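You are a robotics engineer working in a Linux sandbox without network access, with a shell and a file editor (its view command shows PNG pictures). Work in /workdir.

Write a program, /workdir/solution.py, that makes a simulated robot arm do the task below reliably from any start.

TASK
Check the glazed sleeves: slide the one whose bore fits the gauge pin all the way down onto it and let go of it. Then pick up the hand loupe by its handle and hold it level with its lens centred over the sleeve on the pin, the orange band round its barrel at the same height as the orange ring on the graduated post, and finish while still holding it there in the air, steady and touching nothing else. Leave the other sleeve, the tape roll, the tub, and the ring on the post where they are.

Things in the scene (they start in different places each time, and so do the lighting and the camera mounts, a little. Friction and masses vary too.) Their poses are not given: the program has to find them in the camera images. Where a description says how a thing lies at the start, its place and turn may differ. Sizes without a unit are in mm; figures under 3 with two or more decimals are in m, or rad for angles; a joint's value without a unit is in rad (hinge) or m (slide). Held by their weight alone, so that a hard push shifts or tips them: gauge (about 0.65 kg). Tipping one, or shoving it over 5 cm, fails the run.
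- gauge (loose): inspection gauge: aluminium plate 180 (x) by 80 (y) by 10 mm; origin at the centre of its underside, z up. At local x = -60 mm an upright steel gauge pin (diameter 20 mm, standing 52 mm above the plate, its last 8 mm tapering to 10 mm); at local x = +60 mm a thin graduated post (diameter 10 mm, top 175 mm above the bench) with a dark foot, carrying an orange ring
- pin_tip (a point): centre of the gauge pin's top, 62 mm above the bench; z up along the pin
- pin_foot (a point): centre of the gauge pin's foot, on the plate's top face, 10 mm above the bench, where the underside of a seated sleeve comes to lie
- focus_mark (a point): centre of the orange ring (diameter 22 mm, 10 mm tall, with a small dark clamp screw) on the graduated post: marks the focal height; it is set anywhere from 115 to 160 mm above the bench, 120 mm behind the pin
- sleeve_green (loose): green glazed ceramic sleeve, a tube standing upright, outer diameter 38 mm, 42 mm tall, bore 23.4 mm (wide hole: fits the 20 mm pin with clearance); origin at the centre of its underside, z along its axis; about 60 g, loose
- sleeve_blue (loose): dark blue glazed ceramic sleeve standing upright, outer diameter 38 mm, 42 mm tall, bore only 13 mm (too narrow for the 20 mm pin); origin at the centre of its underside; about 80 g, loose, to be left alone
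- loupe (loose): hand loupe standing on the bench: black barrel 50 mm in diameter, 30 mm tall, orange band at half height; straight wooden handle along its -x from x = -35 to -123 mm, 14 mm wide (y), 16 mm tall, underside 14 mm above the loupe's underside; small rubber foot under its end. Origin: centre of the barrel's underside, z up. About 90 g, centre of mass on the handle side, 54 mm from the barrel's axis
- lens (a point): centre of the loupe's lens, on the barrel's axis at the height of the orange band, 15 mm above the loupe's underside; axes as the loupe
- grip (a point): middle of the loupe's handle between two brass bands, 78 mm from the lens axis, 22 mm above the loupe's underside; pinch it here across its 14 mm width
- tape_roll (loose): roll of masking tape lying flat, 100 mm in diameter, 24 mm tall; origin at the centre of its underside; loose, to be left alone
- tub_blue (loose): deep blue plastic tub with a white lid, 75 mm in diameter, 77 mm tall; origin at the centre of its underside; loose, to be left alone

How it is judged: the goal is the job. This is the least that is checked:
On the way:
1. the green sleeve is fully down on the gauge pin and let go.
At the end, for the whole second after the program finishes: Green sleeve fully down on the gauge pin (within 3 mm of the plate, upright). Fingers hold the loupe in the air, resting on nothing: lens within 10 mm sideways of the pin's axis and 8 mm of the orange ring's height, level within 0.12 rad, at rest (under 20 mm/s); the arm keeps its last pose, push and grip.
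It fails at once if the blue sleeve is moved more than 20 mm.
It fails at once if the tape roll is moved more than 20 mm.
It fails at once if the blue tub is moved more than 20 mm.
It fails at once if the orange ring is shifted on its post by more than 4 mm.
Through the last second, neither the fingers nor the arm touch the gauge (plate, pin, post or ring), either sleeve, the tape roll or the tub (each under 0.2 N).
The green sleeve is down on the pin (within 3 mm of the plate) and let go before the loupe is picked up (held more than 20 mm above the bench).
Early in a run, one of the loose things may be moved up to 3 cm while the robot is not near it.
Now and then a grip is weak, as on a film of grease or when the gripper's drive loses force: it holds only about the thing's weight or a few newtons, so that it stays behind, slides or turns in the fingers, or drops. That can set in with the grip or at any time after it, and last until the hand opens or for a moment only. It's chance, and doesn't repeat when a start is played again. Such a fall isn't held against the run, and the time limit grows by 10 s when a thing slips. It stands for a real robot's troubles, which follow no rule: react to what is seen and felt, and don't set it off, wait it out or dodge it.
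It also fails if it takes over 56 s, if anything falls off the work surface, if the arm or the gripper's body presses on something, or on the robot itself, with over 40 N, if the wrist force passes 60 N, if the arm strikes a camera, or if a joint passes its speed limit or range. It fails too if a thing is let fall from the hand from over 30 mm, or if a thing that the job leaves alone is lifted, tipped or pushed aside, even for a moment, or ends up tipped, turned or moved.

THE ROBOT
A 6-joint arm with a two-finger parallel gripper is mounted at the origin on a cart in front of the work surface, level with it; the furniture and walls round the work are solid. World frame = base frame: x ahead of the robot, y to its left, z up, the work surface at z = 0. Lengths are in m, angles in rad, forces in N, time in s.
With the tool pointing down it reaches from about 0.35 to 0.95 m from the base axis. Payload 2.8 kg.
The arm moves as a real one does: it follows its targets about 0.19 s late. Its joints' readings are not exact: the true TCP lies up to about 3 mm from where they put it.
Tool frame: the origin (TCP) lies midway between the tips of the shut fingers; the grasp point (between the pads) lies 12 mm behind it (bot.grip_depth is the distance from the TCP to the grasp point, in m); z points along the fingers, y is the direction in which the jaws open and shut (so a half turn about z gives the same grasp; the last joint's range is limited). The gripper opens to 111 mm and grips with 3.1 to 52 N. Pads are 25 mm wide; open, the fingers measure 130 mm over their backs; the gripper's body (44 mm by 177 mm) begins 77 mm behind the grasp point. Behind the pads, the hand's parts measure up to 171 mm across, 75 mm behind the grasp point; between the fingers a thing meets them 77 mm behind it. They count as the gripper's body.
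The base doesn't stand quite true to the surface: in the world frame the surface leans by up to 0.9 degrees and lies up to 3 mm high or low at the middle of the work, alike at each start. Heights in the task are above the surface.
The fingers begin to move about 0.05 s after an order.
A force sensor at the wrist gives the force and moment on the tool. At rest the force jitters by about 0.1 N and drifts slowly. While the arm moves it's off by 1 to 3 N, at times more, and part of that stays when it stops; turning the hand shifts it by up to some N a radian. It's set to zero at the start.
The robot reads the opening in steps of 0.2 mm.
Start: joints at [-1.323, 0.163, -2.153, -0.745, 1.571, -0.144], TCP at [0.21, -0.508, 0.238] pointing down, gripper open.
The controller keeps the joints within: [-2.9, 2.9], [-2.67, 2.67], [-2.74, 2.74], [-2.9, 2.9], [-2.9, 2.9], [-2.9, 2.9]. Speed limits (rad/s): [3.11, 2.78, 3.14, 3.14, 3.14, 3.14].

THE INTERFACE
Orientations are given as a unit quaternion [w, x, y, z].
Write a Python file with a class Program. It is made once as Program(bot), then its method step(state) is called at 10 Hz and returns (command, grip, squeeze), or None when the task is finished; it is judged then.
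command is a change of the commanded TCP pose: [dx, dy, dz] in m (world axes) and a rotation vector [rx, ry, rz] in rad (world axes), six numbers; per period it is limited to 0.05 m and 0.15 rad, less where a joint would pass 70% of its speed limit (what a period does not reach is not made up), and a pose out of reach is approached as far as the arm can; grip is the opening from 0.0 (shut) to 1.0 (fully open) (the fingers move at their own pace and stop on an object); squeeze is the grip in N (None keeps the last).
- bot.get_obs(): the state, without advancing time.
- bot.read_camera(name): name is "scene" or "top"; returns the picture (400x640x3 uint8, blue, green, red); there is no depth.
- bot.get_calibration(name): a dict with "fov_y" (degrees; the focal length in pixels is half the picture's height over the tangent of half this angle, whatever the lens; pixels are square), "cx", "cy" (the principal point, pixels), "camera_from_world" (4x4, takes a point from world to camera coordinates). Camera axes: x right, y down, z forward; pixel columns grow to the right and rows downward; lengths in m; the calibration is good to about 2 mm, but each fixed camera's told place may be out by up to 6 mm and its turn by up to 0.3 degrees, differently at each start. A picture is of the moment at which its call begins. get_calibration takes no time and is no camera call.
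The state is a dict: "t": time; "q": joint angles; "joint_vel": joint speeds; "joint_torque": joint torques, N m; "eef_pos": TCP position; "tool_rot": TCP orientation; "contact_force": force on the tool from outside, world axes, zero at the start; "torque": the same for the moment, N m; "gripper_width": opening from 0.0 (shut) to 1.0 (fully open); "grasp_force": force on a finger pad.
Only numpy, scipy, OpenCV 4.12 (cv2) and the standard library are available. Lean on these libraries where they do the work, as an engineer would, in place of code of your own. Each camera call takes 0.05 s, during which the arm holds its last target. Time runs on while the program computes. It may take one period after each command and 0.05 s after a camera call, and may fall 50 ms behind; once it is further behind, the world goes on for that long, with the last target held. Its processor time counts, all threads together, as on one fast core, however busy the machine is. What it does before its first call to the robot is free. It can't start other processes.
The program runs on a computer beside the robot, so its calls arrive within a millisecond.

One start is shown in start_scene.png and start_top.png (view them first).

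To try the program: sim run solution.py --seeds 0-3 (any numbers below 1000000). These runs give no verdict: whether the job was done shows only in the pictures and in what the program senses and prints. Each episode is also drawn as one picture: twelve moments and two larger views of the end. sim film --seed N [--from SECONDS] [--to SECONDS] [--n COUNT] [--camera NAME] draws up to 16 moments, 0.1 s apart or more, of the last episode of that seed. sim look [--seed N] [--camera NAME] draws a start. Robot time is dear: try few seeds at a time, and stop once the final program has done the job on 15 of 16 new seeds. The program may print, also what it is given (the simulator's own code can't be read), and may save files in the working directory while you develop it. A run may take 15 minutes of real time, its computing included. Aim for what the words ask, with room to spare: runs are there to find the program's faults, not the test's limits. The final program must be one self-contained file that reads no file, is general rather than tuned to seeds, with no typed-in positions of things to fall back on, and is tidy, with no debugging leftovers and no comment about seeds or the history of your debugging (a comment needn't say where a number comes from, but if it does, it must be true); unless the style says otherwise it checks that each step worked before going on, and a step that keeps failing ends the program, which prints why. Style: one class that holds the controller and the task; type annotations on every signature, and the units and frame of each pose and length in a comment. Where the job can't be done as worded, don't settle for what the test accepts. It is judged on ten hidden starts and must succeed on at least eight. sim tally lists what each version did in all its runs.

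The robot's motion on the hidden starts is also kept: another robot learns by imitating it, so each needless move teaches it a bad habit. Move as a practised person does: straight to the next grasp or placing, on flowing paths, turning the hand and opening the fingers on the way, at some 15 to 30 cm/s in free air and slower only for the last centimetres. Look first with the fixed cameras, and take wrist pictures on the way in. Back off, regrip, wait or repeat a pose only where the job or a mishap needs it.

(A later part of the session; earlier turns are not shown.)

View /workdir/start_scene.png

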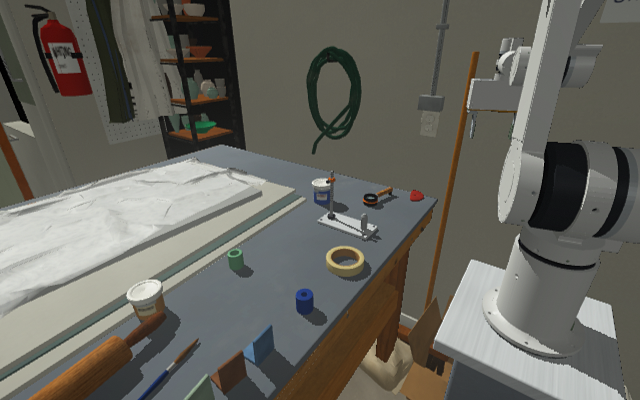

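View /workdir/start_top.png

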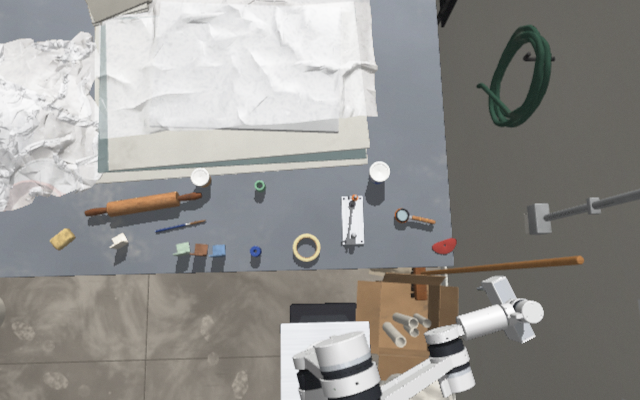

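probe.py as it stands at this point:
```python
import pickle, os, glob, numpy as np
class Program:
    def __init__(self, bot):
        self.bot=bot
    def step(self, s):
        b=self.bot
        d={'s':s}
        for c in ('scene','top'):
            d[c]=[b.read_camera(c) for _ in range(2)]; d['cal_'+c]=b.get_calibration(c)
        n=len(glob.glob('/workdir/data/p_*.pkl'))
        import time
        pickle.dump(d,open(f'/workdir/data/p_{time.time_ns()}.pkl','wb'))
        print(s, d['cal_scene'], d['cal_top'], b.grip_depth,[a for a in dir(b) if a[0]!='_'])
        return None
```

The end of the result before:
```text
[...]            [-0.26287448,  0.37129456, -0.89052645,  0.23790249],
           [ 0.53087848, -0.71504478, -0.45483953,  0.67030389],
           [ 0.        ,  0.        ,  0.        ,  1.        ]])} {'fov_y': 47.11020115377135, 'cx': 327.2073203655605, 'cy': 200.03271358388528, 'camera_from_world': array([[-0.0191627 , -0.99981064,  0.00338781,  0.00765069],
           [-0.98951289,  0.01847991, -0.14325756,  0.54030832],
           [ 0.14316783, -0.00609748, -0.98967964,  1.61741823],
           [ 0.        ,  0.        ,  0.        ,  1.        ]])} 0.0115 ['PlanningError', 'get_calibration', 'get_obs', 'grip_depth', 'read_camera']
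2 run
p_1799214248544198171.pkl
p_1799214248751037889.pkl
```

```bash
cd /workdir; sim run probe.py --seeds 2-11 >/dev/null; python -c "
import cv2,numpy as np,pickle,glob
F=sorted(glob.glob('data/p_*.pkl'));print(len(F))
for f in F:
  d=pickle.load(open(f,'rb'))
  i=np.argmin([np.abs(cv2.imread(f'data/look_{s}_top.png').astype(float)-d['top'][0]).mean() for s in range(12)])
  pickle.dump(d,open(f'data/s{i}.pkl','wb'))
  print(i,np.abs(cv2.imread(f'data/look_{i}_top.png').astype(float)-d['top'][0]).mean(),(d['top'][0].astype(float)-d['top'][1]).std(),(d['scene'][0].astype(float)-d['scene'][1]).std(),[np.linalg.inv(d['cal_'+c]['camera_from_world'])[:3,3].round(3) for c in ('scene','top')])
d=pickle.load(open('data/s0.pkl','rb'))
cv2.imwrite('a.png',np.vstack([cv2.resize(d['top'][0][150:275,270:470],None,fx=8,fy=8,interpolation=cv2.INTER_NEAREST),cv2.resize(d['scene'][0][155:290,270:470],None,fx=8,fy=8,interpolation=cv2.INTER_NEAREST)]))
"
```

View /workdir/a.png

```text
12
1 0.9865234375 1.3351483183054662 0.7624384228421537 [array([0.087, 0.67 , 0.521]), array([0.303, 0.008, 1.678])]
0 0.9583736979166667 1.2952037743312954 0.7521245948063864 [array([0.071, 0.652, 0.518]), array([0.303, 0.018, 1.683])]
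2 0.9550455729166667 1.2964979809632007 0.7687304306017815 [array([0.066, 0.652, 0.527]), array([0.289, 0.   , 1.707])]
3 0.9694466145833334 1.3100952822368397 0.7671202503444282 [array([0.075, 0.663, 0.531]), array([ 0.305, -0.   ,  1.702])]
4 0.9629947916666667 1.3122889024956408 0.7447837248265385 [array([0.082, 0.674, 0.543]), array([0.305, 0.006, 1.675])]
5 1.0064765625 1.369895166889847 0.7565795796238171 [array([0.078, 0.68 , 0.52 ]), array([0.28 , 0.006, 1.705])]
6 1.05293359375 1.3984980175446904 0.7425901214948032 [array([0.088, 0.68 , 0.544]), array([ 0.287, -0.013,  1.706])]
8 0.9583736979166667 1.3128154282578368 0.7334319483150273 [array([0.056, 0.672, 0.538]), array([0.279, 0.012, 1.696])]
7 1.0690208333333333 1.4312849640161776 0.7424276418139804 [array([0.057, 0.659, 0.515]), array([0.305, 0.016, 1.675])]
9 0.9774192708333334 1.3313195633574888 0.7436990112766825 [array([0.067, 0.684, 0.519]), array([2.770e-01, 1.000e-03, 1.702e+00])]
10 0.9280143229166666 1.2653761894919469 0.7415953887909487 [array([0.058, 0.673, 0.517]), array([0.292, 0.002, 1.708])]
11 0.9846223958333333 1.3252457155289015 0.7911102282666818 [array([0.058, 0.676, 0.539]), array([0.281, 0.004, 1.676])]
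```

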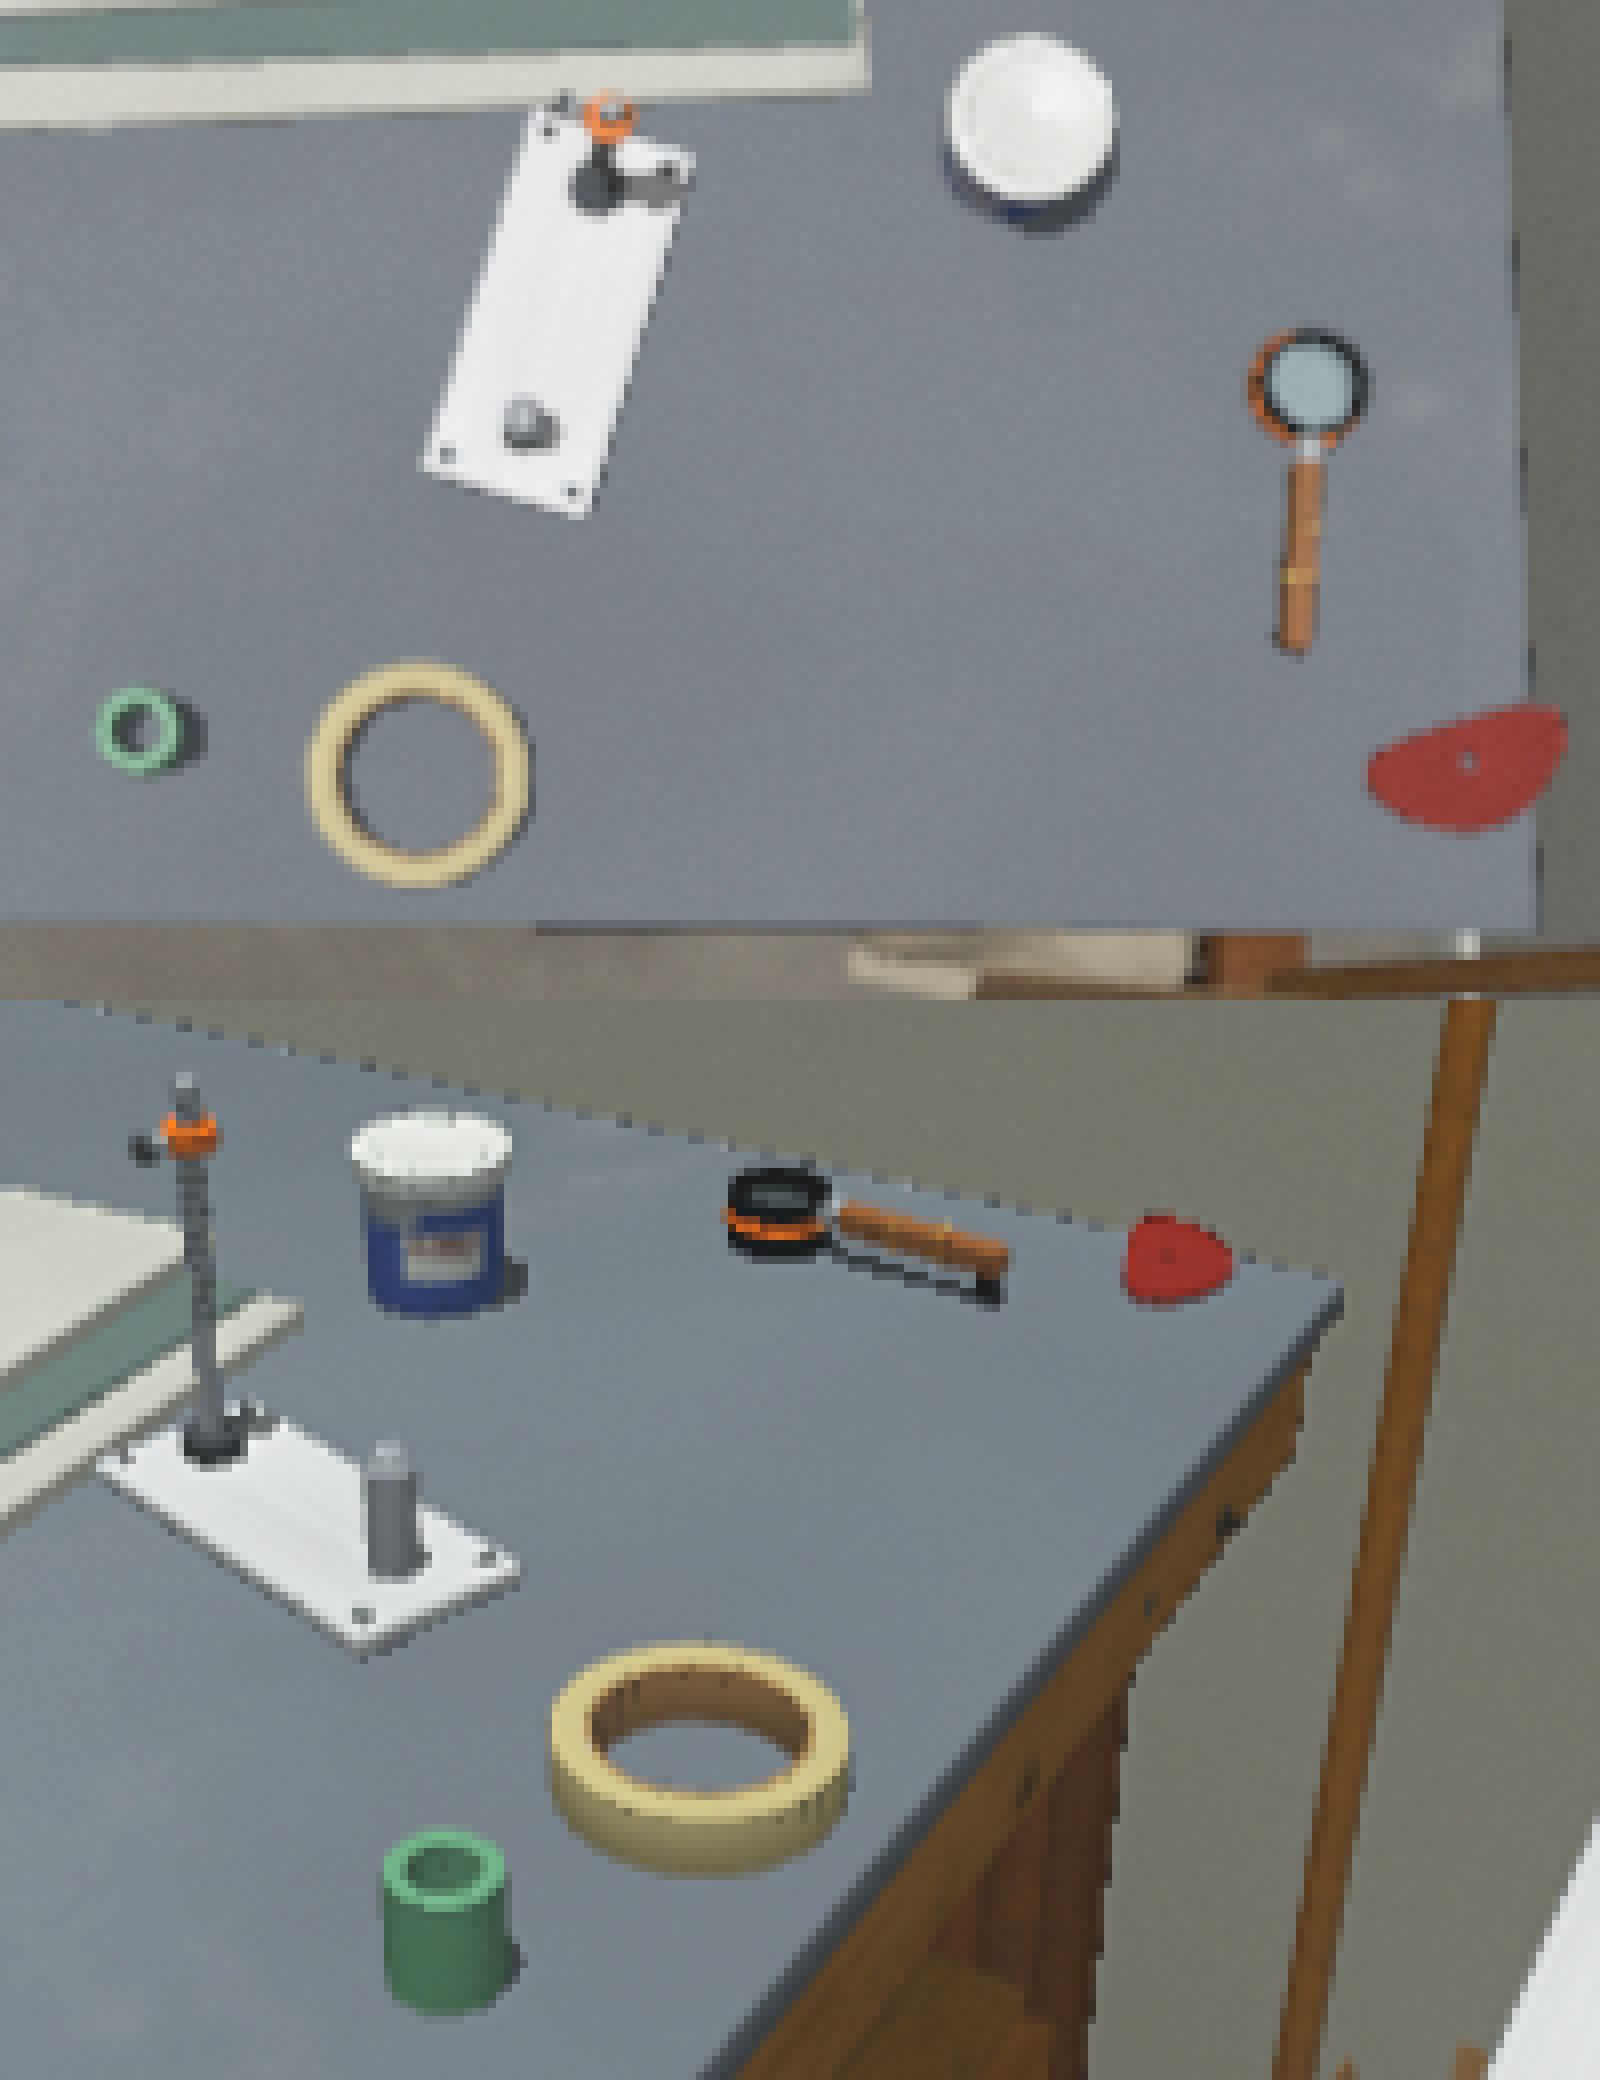

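```bash
cd /workdir; python -c "
import cv2,numpy as np,pickle
rows=[]
for s in (2,3,6,11):
  d=pickle.load(open(f'data/s{s}.pkl','rb'))
  rows.append(np.hstack([cv2.resize(d['top'][0][150:275,320:460],None,fx=6,fy=6,interpolation=cv2.INTER_CUBIC)[100:700],cv2.resize(d['scene'][0][155:255,290:440],None,fx=6,fy=6,interpolation=cv2.INTER_CUBIC)]))
cv2.imwrite('a.png',np.vstack(rows[:2]));cv2.imwrite('b.png',np.vstack(rows[2:]))
# straightness of the bench front edge in top view, and in scene view
from scipy.ndimage import map_coordinates
def line(img,p,q,w=5):
  p,q=np.array(p,float),np.array(q,float);t=(q-p)/np.linalg.norm(q-p);n=np.array([-t[1],t[0]])
  u=np.arange(0,np.linalg.norm(q-p),1.);v=np.arange(-w,w,.25)
  P=p+u[:,None,None]*t+v[None,:,None]*n
  f=img[...,0].astype(float)-img[...,2]
  g=np.abs(np.gradient(map_coordinates(f,[P[...,1],P[...,0]],order=3),axis=1));e=v[g.argmax(1)]
  r=e-np.polyval(np.polyfit(u,e,1),u);print([round(float(np.median(c)),2) for c in np.array_split(r,10)])
a=cv2.imread('start_top.png');line(a,(5,276),(445,267))
a=cv2.imread('start_scene.png');line(a,(275,398),(436,200),6); line(a,(230,148),(430,198))
"
```

View /workdir/a.png

View /workdir/b.png

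```text
[0.31, 0.16, 0.02, -0.04, -0.2, -0.13, -0.25, -0.4, -0.31, 0.01]
[-0.25, -0.24, -0.14, -0.12, -0.08, 0.02, 0.01, 0.03, 0.08, 0.09]
[-0.41, -0.2, -0.27, -0.34, -0.19, -0.28, -0.34, 0.1, -0.44, -2.03]
```

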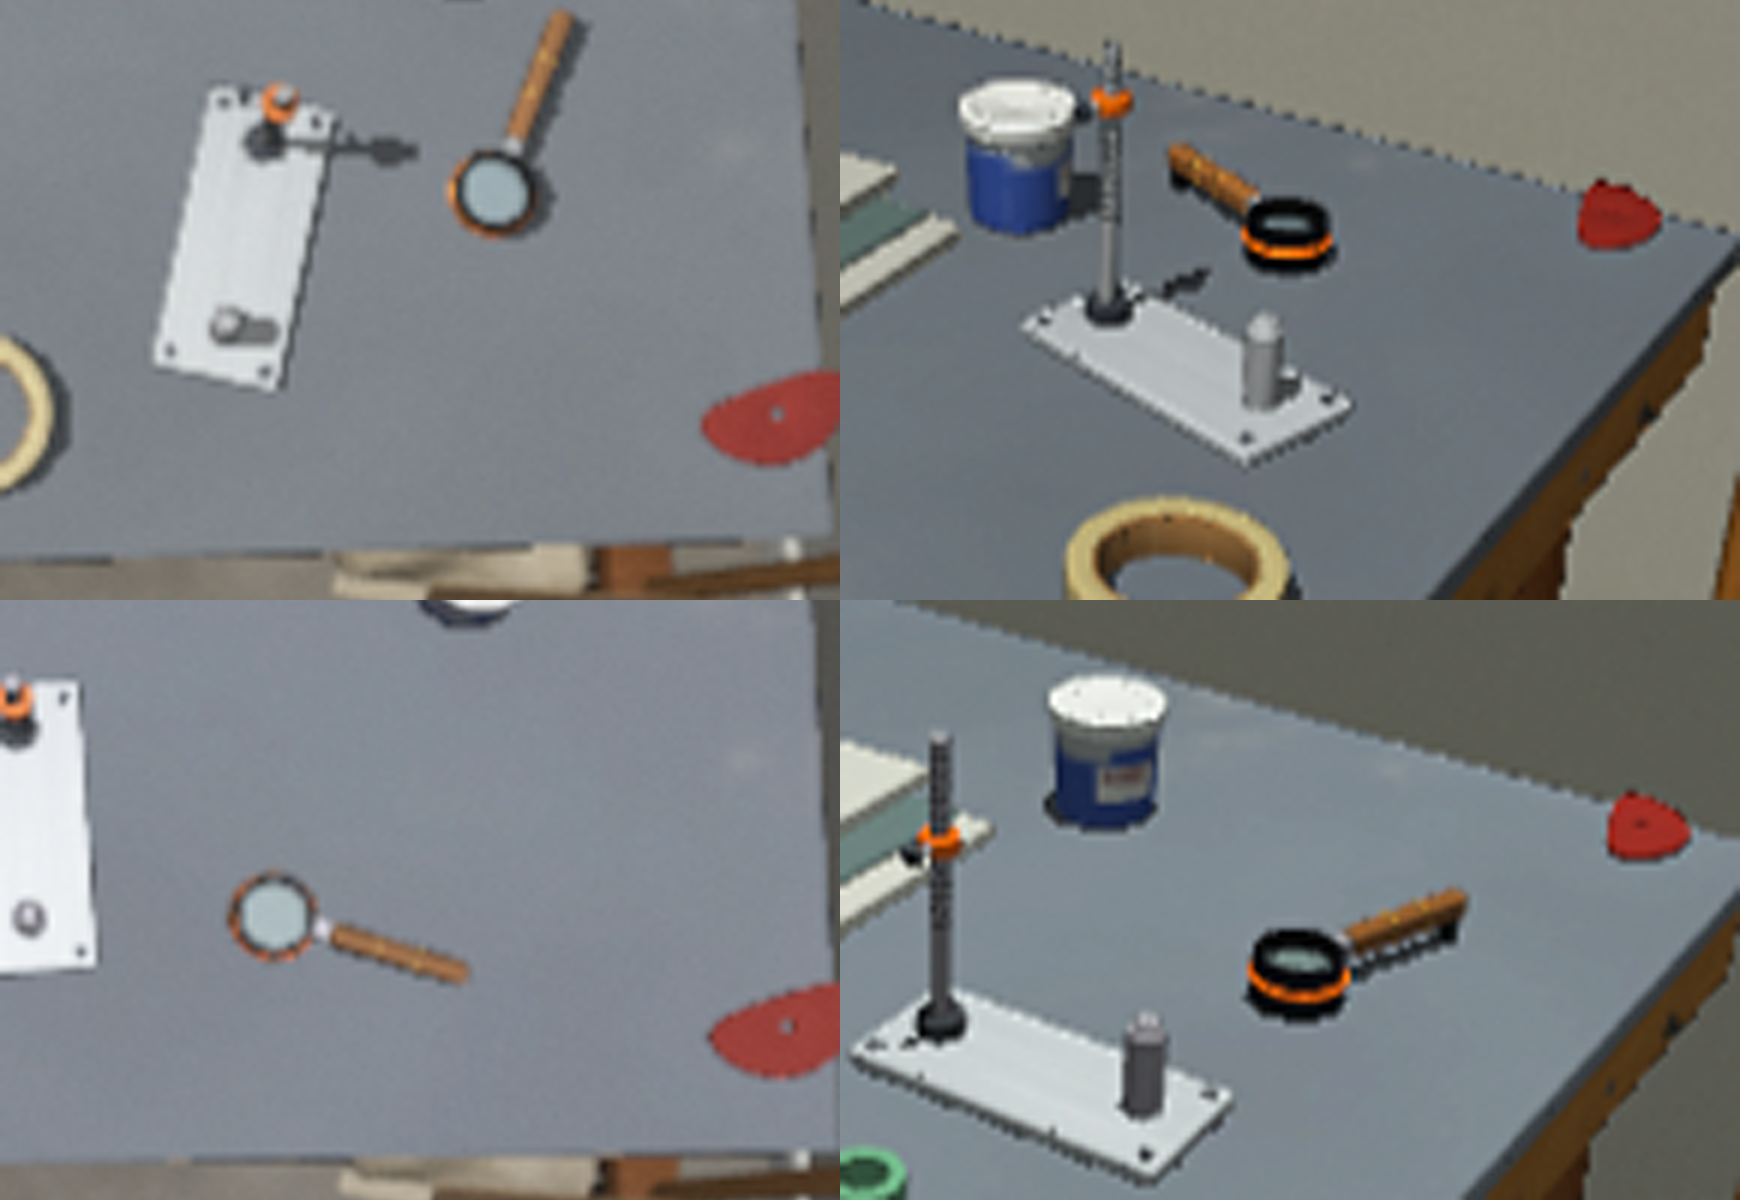

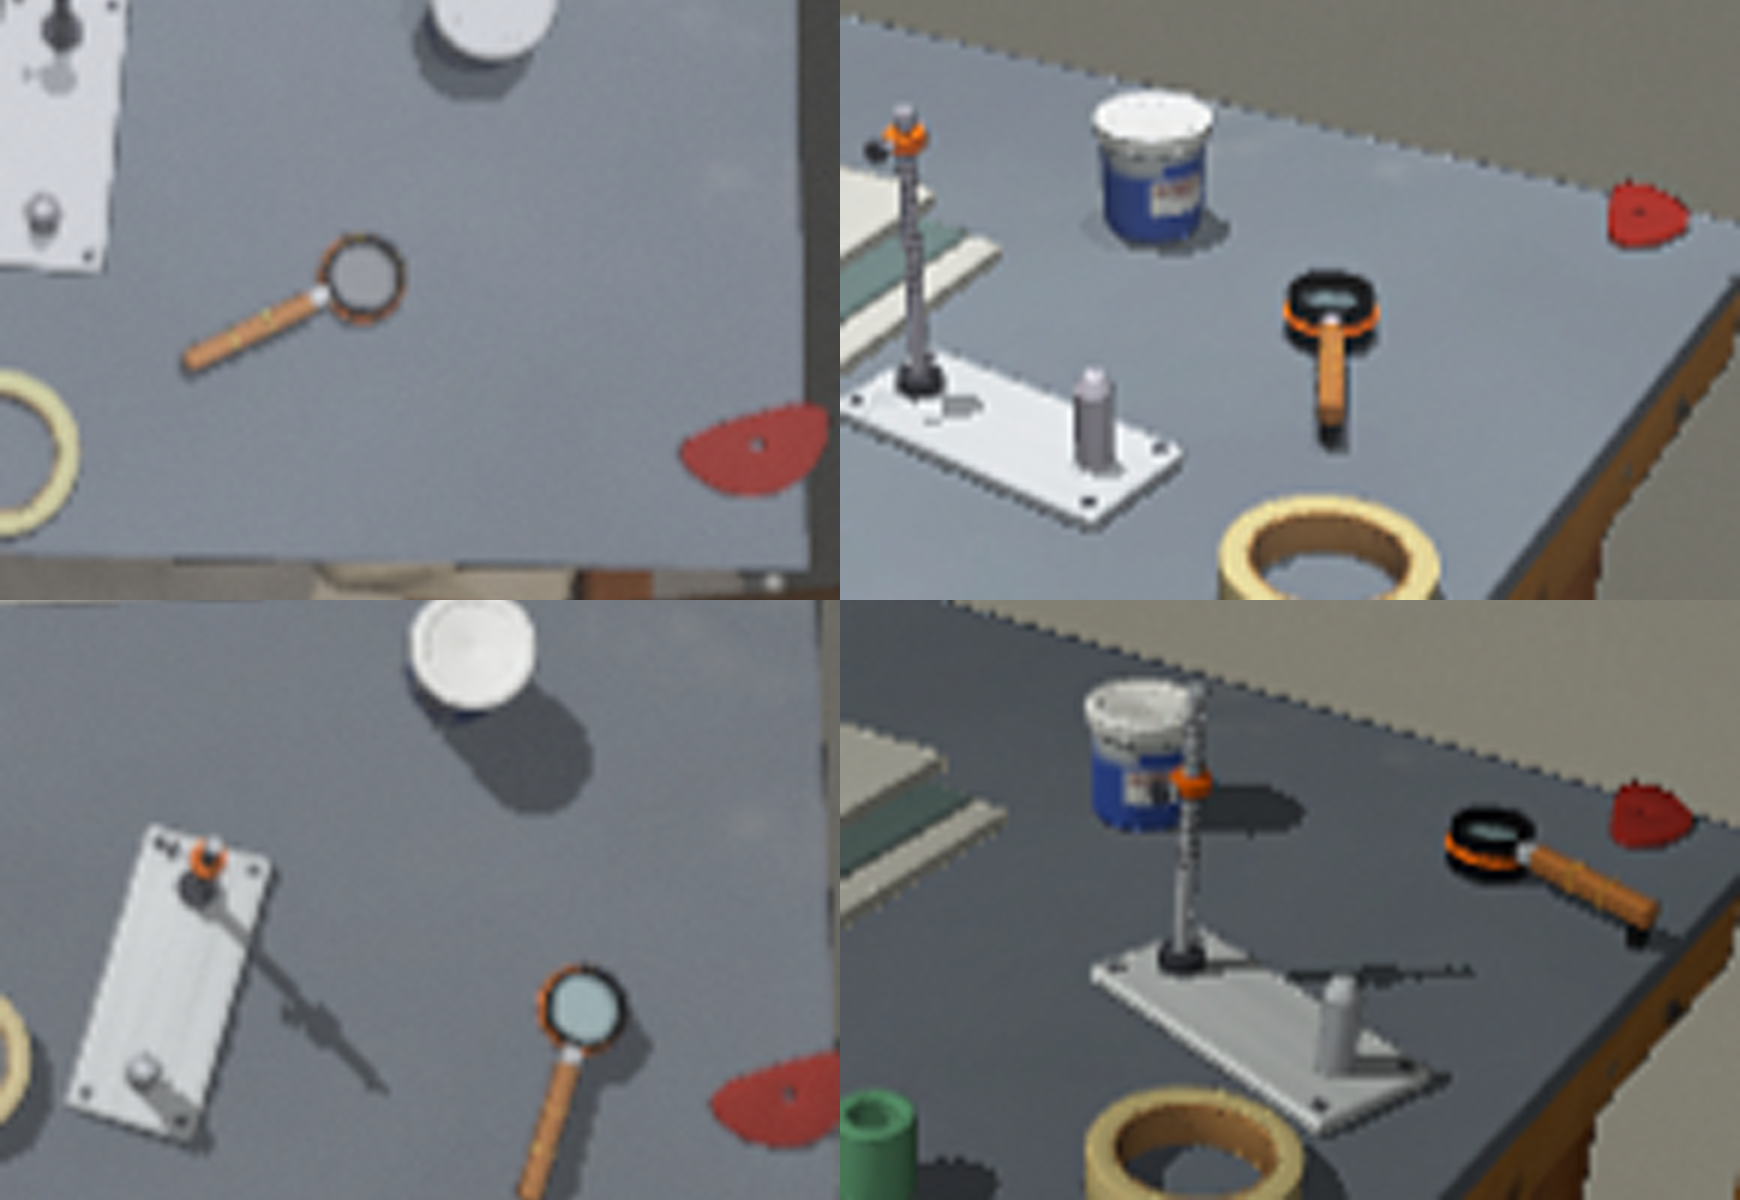

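```bash
cd /workdir; cat > vis.py <<'E'
from collections.abc import Callable, Iterator, Sequence

import cv2
import numpy as np
from scipy.optimize import least_squares
from scipy.spatial import ConvexHull
from scipy.spatial.transform import Rotation

cv2.setNumThreads(1)

Array = np.ndarray
Solid = tuple[str, Array, Array]
View = dict

BENCH = np.array([0.0, 0.0, 0.0])
UP = np.array([0.0, 0.0, 1.0])


def pose(xyz=(0, 0, 0), turn=(0, 0, 0)):
    out = np.eye(4)
    out[:3, :3] = cv2.Rodrigues(np.array(turn, float))[0]
    out[:3, 3] = xyz
    return out


def apply(frame, points):
    return np.asarray(points) @ frame[:3, :3].T + frame[:3, 3]


def bench_z(xy):
    return BENCH[0] + np.asarray(xy)[..., :2] @ BENCH[1:]


def on_bench(x, y, yaw=0.0, height=0.0):
    return pose((x, y, bench_z((x, y))), (BENCH[2], -BENCH[1], 0)) @ pose((0, 0, height), (0, 0, yaw))


def heading(v):
    return float(np.arctan2(v[1], v[0]))


def solid(tone, corners):
    faces = np.unique(ConvexHull(corners).equations.round(7), axis=0)
    return tone, corners, faces


def box(tone, x, y, z):
    return solid(tone, np.array([(a, b, c) for a in x for b in y for c in z], float))


def drum(tone, radius, z, x=0.0):
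    angles = np.linspace(0, 2 * np.pi, 24, endpoint=False)
    return solid(tone, np.array([(x + radius * np.cos(a), radius * np.sin(a), h) for a in angles for h in z]))


MODELS = {
    "green": [drum("green", 0.019, (0, 0.042))],
    "blue": [drum("blue", 0.019, (0, 0.042))],
    "tape": [drum("yellow", 0.050, (0, 0.024))],
    "tub": [drum("light", 0.0375, (0.075, 0.077))],
    "gauge": [box("light", (-0.09, 0.09), (-0.04, 0.04), (0.0098, 0.01)),
              drum("dark", 0.012, (0.01, 0.02), 0.06),
              drum("", 0.012, (0.011, 0.064), -0.06), drum("", 0.007, (0.02, 0.175), 0.06)],
    "ring": [drum("orange", 0.011, (-0.005, 0.005)), drum("", 0.005, (0.005, 0.04))],
    "loupe": [drum("dark", 0.025, (0.019, 0.030)), drum("orange", 0.026, (0.011, 0.019)),
              box("orange", (-0.123, -0.035), (-0.007, 0.007), (0.014, 0.030))],
}
CONTRAST = {"green": 20.0, "blue": 35.0, "yellow": 30.0, "orange": 30.0, "light": 45.0, "dark": 35.0}


def tones(picture):
    b, g, r = cv2.split(picture.astype(np.float32))
    grey = (b + g + r) / 3
    raw = {"green": np.maximum(g - np.maximum(r, b), -8), "blue": np.maximum(b - np.maximum(r, g), 0),
           "yellow": np.minimum(r, g) - b, "orange": r - g, "light": grey, "dark": -grey}
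    return {name: image / CONTRAST[name] for name, image in raw.items()}


def project(view, points):
    p = apply(view["extrinsic"], points)
    return view["focal"] * p[..., :2] / p[..., 2:] + view["centre"]


def eye(view):
    return np.linalg.inv(view["extrinsic"])[:3, 3]


def unproject(view, pixel, height):
    ray = view["extrinsic"][:3, :3].T @ np.append((np.asarray(pixel) - view["centre"]) / view["focal"], 1)
    origin = eye(view)
    return origin + ray * (bench_z(origin) + height - origin[2]) / (ray[2] - ray[:2] @ BENCH[1:])


def sample(image, pixels):
    flat = pixels.astype(np.float32).reshape(-1, pixels.shape[-2], 2)
    return cv2.remap(image, flat, None, cv2.INTER_LINEAR, borderMode=cv2.BORDER_REPLICATE).reshape(pixels.shape[:-1])


def hidden(points, camera, faces):
    depth = points @ faces[:, :3].T + faces[:, 3]
    rate = (camera - points) @ faces[:, :3].T
    cross = -depth / np.where(np.abs(rate) < 1e-9, 1e-9, rate)
    enter = np.where(rate < -1e-9, cross, 0).max(axis=1).clip(0)
    leave = np.where(rate < -1e-9, 1, cross).min(axis=1)
    return leave - enter > 2e-3


def outline(view, model, frame):
    camera = eye(view)
    local_camera = apply(np.linalg.inv(frame), camera)
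    edges = []
    for index, (tone, corners, _) in enumerate(model):
        if not tone:
            continue
        pixels = project(view, apply(frame, corners))
        loop = cv2.convexHull(pixels.astype(np.float32), returnPoints=False).ravel()
        loop = np.append(loop, loop[0])
        sides = np.diff(pixels[loop], axis=0)
        lengths = np.linalg.norm(sides, axis=1)
        ends = np.cumsum(lengths)
        along = np.arange(0.5, ends[-1], max(1.0, ends[-1] / 90))
        side = np.searchsorted(ends, along)
        share = ((ends[side] - along) / lengths[side])[:, None]
        points = share * corners[loop[side]] + (1 - share) * corners[loop[side + 1]]
        normals = sides[side][:, ::-1] * (1, -1) / lengths[side, None]
        seen = np.ones(len(points), bool)
        for other, (_, _, faces) in enumerate(model):
            if other != index:
                seen &= ~hidden(points, local_camera, faces)
        for to_screen, faces in view["screens"]:
            seen &= ~hidden(apply(to_screen @ frame, points), apply(to_screen, camera), faces)
        if seen.any():
            edges.append((tone, points[seen], normals[seen]))
    return edges


def search(views, model, frames, shifts):
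    best = (-1.0, 0, shifts[0])
    for index, frame in enumerate(frames):
        total, count = np.zeros(len(shifts)), 0
        for view in views:
            moves = (project(view, frame[:3, 3] + shifts) - project(view, frame[:3, 3]))[:, None]
            for tone, points, normals in outline(view, model, frame):
                pixels = project(view, apply(frame, points)) + moves
                image = view["tones"][tone]
                total += (sample(image, pixels - normals) - sample(image, pixels + normals)).clip(-1, 1).sum(axis=1)
                count += len(points)
        score = total.max() / max(count, 12)
        if score > best[0]:
            best = (score, index, shifts[total.argmax()])
    return best


def measure(view, model, frame):
    steps = np.arange(-2.5, 2.6, 0.25)
    found = [np.zeros((0, 7))]
    for tone, points, normals in outline(view, model, frame):
        pixels = project(view, apply(frame, points))
        profile = sample(view["tones"][tone], pixels[:, None] + steps[:, None] * normals[:, None])
        drop = (profile[:, :-4] - profile[:, 4:]).clip(0)
        peak = drop.argmax(axis=1)
        height = drop.max(axis=1)
        weight = (drop - 0.6 * height[:, None]).clip(0) * (np.abs(np.arange(drop.shape[1]) - peak[:, None]) <= 4) + 1e-9
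        offset = weight @ steps[2:-2] / weight.sum(axis=1)
        good = (height > 0.35) & (peak > 0) & (peak < drop.shape[1] - 1)
        found.append(np.hstack([points, normals, pixels + offset[:, None] * normals])[good])
    return np.vstack(found)


def refine(views, model, place, start, spread):
    """place(params) -> pose"""
    start, spread = np.array(start, float), np.array(spread, float)
    params = start.copy()
    for _ in range(3):
        marks = [measure(view, model, place(params)) for view in views]

        def misses(p):
            frame = place(p)
            return np.concatenate([((project(v, apply(frame, m[:, :3])) - m[:, 5:]) * m[:, 3:5]).sum(axis=1)
                                   for v, m in zip(views, marks)])
        miss = misses(params)
        slope = np.array([(misses(params + d) - miss) / 1e-5 for d in 1e-5 * np.eye(len(params))]).T
        change = np.zeros(len(params))
        for _ in range(4):
            weighted = slope.T / (1 + ((miss + slope @ change) / 0.5) ** 2)
            change = -np.linalg.solve(weighted @ slope + np.diag(spread ** -2.0),
                                      weighted @ miss + (params - start) / spread ** 2)
        params += change
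    return params, search(views, model, [place(params)], np.zeros((1, 3)))[0]


def grid(reach, step):
    ticks = step * np.arange(-round(reach / step), round(reach / step) + 1)
    return np.array([(x, y, 0.0) for x in ticks for y in ticks])


def locate(views, name, guesses, reach):
    model = MODELS[name]
    _, index, shift = search(views, model, [on_bench(*g) for g in guesses], grid(reach, 0.003))
    start = np.array(guesses[index], float) + shift
    return refine(views, model, lambda p: on_bench(*p), start, (0.01, 0.01, 0.2 if name in ("gauge", "loupe") else 1e-6))


def blobs(view, mask, height, area):
    count, labels, stats, centres = cv2.connectedComponentsWithStats(mask.astype(np.uint8))
    for i in range(1, count):
        if area[0] <= stats[i, cv2.CC_STAT_AREA] <= area[1]:
            centre = unproject(view, centres[i], height)
            if centre[0] > 0.25 and np.hypot(*centre[:2]) < 0.9:
                x, y, w, h = stats[i, :4]
                rows, columns = np.nonzero(labels[y:y + h, x:x + w] == i)
                axis = np.linalg.eigh(np.cov(columns, rows))[1][:, 1]
                yield centre, heading(unproject(view, centres[i] + axis, height) - centre)


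def guesses(top, name):
    t = top["tones"]
    if name in ("green", "blue"):
        return [(*c[:2], 0) for c, _ in blobs(top, t[name] > 0.8, 0.03, (25, 220))]
    if name == "tape":
        return [(*c[:2], 0) for c, _ in blobs(top, (t["yellow"] > 0.8) & (t["orange"] < 1), 0.024, (120, 450))]
    if name == "tub":
        level = np.median(t["light"][150:270, 200:450]) 
        mask = cv2.morphologyEx((t["light"] > level + 0.7).astype(np.uint8), cv2.MORPH_OPEN, cv2.getStructuringElement(cv2.MORPH_ELLIPSE,(13,13)))
        return [(*c[:2], 0) for c, _ in blobs(top, mask, 0.077, (220, 480))]
    if name == "loupe":
        mask = cv2.morphologyEx((t["orange"] > 0.8).astype(np.uint8), cv2.MORPH_OPEN, np.ones((2, 2)))
        return [(c[0] + 0.079 * np.cos(a), c[1] + 0.079 * np.sin(a), a)
                for c, yaw in blobs(top, mask, 0.026, (50, 170)) for a in (yaw, yaw + np.pi)]
    out = []
    yaws = np.arange(0, 2 * np.pi, 0.04)
    strip = np.array([(x, y, 0.01) for x in (-0.04, -0.06, -0.08, -0.1, -0.14) for y in (-0.03, 0.03, -0.05, 0.05)])
    sign = np.where(np.abs(strip[:, 1]) < 0.04, 1, -1)
    fan = np.array([apply(pose(turn=(0, 0, a)), strip) for a in yaws])
    for c, _ in blobs(top, t["orange"] > 1.0, 0.14, (5, 50)):
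        yaw = yaws[(sample(t["light"], project(top, fan + (*c[:2], bench_z(c)))) @ sign).argmax()]
        out.append((c[0] - 0.06 * np.cos(yaw), c[1] - 0.06 * np.sin(yaw), yaw))
    return out


def make_view(picture, c):
    return {"tones": tones(picture), "extrinsic": np.array(c["camera_from_world"]), "screens": [], "pic": picture,
            "focal": picture.shape[0] / 2 / np.tan(np.radians(c["fov_y"]) / 2), "centre": np.array([c["cx"], c["cy"]])}
E
cat > t1.py <<'E'
import pickle,time,vis
from vis import *
np.set_printoptions(precision=4,suppress=True,linewidth=200)
res={};tiles=[]
for s in range(12):
    d=pickle.load(open(f'data/s{s}.pkl','rb'));t0=time.process_time()
    top,sc=[make_view(d[c][0],d['cal_'+c]) for c in('top','scene')]
    line=f'{s}';res[s]={}
    for n in ('green','blue','tape','tub','gauge','loupe'):
        g=guesses(top,n)
        if not g: line+=f' {n} NONE';continue
        p,q=locate([top],n,g,0.009)
        p2,q2=locate([sc],n,[p],0.027)
        res[s][n]=(p,p2)
        line+=f' | {n[:2]} {len(g)} {q:.2f} {q2:.2f} {((p2-p)*1000).round(1)[:3 if n in("gauge","loupe") else 2]}'
    print(line,round(time.process_time()-t0,2))
pickle.dump(res,open('data/res.pkl','wb'))
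for n in res[0]:
    a=np.array([res[s][n][0] for s in res if n in res[s]]);print(n,a.min(0),a.max(0))
E
python t1.py
```

```text
0 | gr 1 1.00 1.00 [-11.7   0.3] | bl 2 0.82 0.71 [-12.5  -0.4] | ta 2 1.00 1.00 [-11.5   2.8] | tu 3 1.00 1.00 [-15.3   7.9] | ga 7 0.97 0.86 [-14.3   5.2  -4.1] | lo 8 0.88 0.88 [-12.9   6.2 -36. ] 0.05
1 | gr 1 0.89 0.98 [ 1.9 -2.8] | bl 2 0.87 0.88 [ 4.3 -1.5] | ta 1 1.00 1.00 [2.6 1.6] | tu 4 1.00 1.00 [-0.7  5.9] | ga 3 0.91 0.93 [ -0.2   1.8 -14.4] | lo 6 0.78 0.96 [  2.    3.2 -14. ] 0.05
2 | gr 1 0.88 0.96 [-14.4   6.9] | bl 2 0.88 0.84 [-12.9   8.8] | ta 1 1.00 1.00 [-14.3  13.7] | tu 3 1.00 0.99 [-21.4  22.7] | ga 6 0.95 0.86 [-17.1  20.8 -12.9] | lo 8 0.73 0.98 [-14.9  20.1 -23.5] 0.05
3 | gr 1 1.00 1.00 [-0.2  9. ] | bl 3 0.77 0.81 [2.1 9.8] | ta 1 1.00 1.00 [ 0.5 10.8] | tu 3 1.00 1.00 [2.6 7.6] | ga 4 0.98 0.94 [  0.   12.2 -13.8] | lo 10 0.69 0.92 [ 2.7  8.6 10.2] 0.05
4 | gr 2 1.00 1.00 [ 3.1 -0. ] | bl 3 0.74 0.75 [3.8 2.6] | ta 2 1.00 1.00 [5.6 0.3] | tu 2 1.00 1.00 [9.3 0.2] | ga 3 0.94 0.91 [4.3 3.6 4.1] | lo 10 0.92 0.96 [  9.8  -2.9 -13. ] 0.05
5 | gr 1 1.00 0.99 [2.9 2.3] | bl 3 0.73 0.83 [5.3 5. ] | ta 1 1.00 1.00 [6.2 2.6] | tu 2 1.00 1.00 [8.5 3. ] | ga 5 0.94 0.90 [ 4.4  5.8 -4.7] | lo 6 0.85 0.89 [ 9.6  0.8 24.7] 0.04
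6 | gr 1 0.85 1.00 [3.8 5.5] | bl 3 0.73 0.84 [4.2 6.7] | ta 1 1.00 1.00 [3.1 6.3] | tu 4 1.00 1.00 [4.5 2.7] | ga 5 0.97 0.90 [  3.    7.2 -13.4] | lo 6 0.78 0.90 [4.4 4.1 6.4] 0.04
7 | gr 1 0.95 0.98 [-11.6   4.6] | bl 3 0.68 0.56 [-13.3   6.1] | ta 1 1.00 1.00 [-12.1   9.1] | tu 3 1.00 1.00 [-16.6  12. ] | ga 4 0.96 0.89 [-15.1   9.9 -15. ] | lo 8 0.84 0.77 [-13.3   9.3 -58.3] 0.04
8 | gr 1 1.00 0.99 [2.9 1.6] | bl 2 0.77 0.80 [6.3 2.7] | ta 2 1.00 0.99 [4.7 2.6] | tu 3 1.00 1.00 [ 9.5 -2.6] | ga 5 0.98 0.96 [  4.7   4.4 -16.9] | lo 6 0.85 0.87 [ 8.5 -1.9 23.2] 0.04
9 | gr 2 0.93 1.00 [-14.6   2.3] | bl 3 0.89 0.90 [-13.4   3.7] | ta 1 1.00 1.00 [-14.6   6.5] | tu 4 1.00 1.00 [-15.7   8.7] | ga 2 0.96 0.94 [-15.6  11.1 -18.7] | lo 8 0.84 0.89 [-12.6   8.2 -44.5] 0.04
10 | gr 1 0.96 1.00 [-2.4  0. ] | bl 2 0.75 0.86 [-0.2  0.7] | ta 2 1.00 1.00 [-2.9  1.6] | tu 3 1.00 0.80 [-2.2  0.4] | ga 6 0.96 0.91 [ -4.6   4.1 -12.1] | lo 8 0.76 0.92 [ -1.9   1.3 -36.2] 0.05
11 | gr 1 0.99 0.99 [0.8 3.2] | bl 2 0.74 0.82 [3.7 4.6] | ta 1 1.00 1.00 [2.9 5.4] | tu 3 1.00 0.86 [3.3 8.4] | ga 7 0.97 0.86 [  2.3   9.9 -19.5] | lo 8 0.77 0.86 [  4.7   4.7 -45.8] 0.05
green [ 0.3923  0.1507 -0.    ] [0.561  0.3789 0.    ]
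blue [ 0.3875  0.2231 -0.    ] [0.627 0.38  0.   ]
tape [ 0.401  -0.0883 -0.    ] [0.5127 0.1325 0.    ]
tub [ 0.6586 -0.2771 -0.    ] [ 0.744  -0.1781  0.    ]
gauge [ 0.4712 -0.1602  0.0511] [0.6242 0.0987 6.2118]
loupe [ 0.4555 -0.3759  0.4364] [ 0.6345 -0.1378  6.239 ]
```

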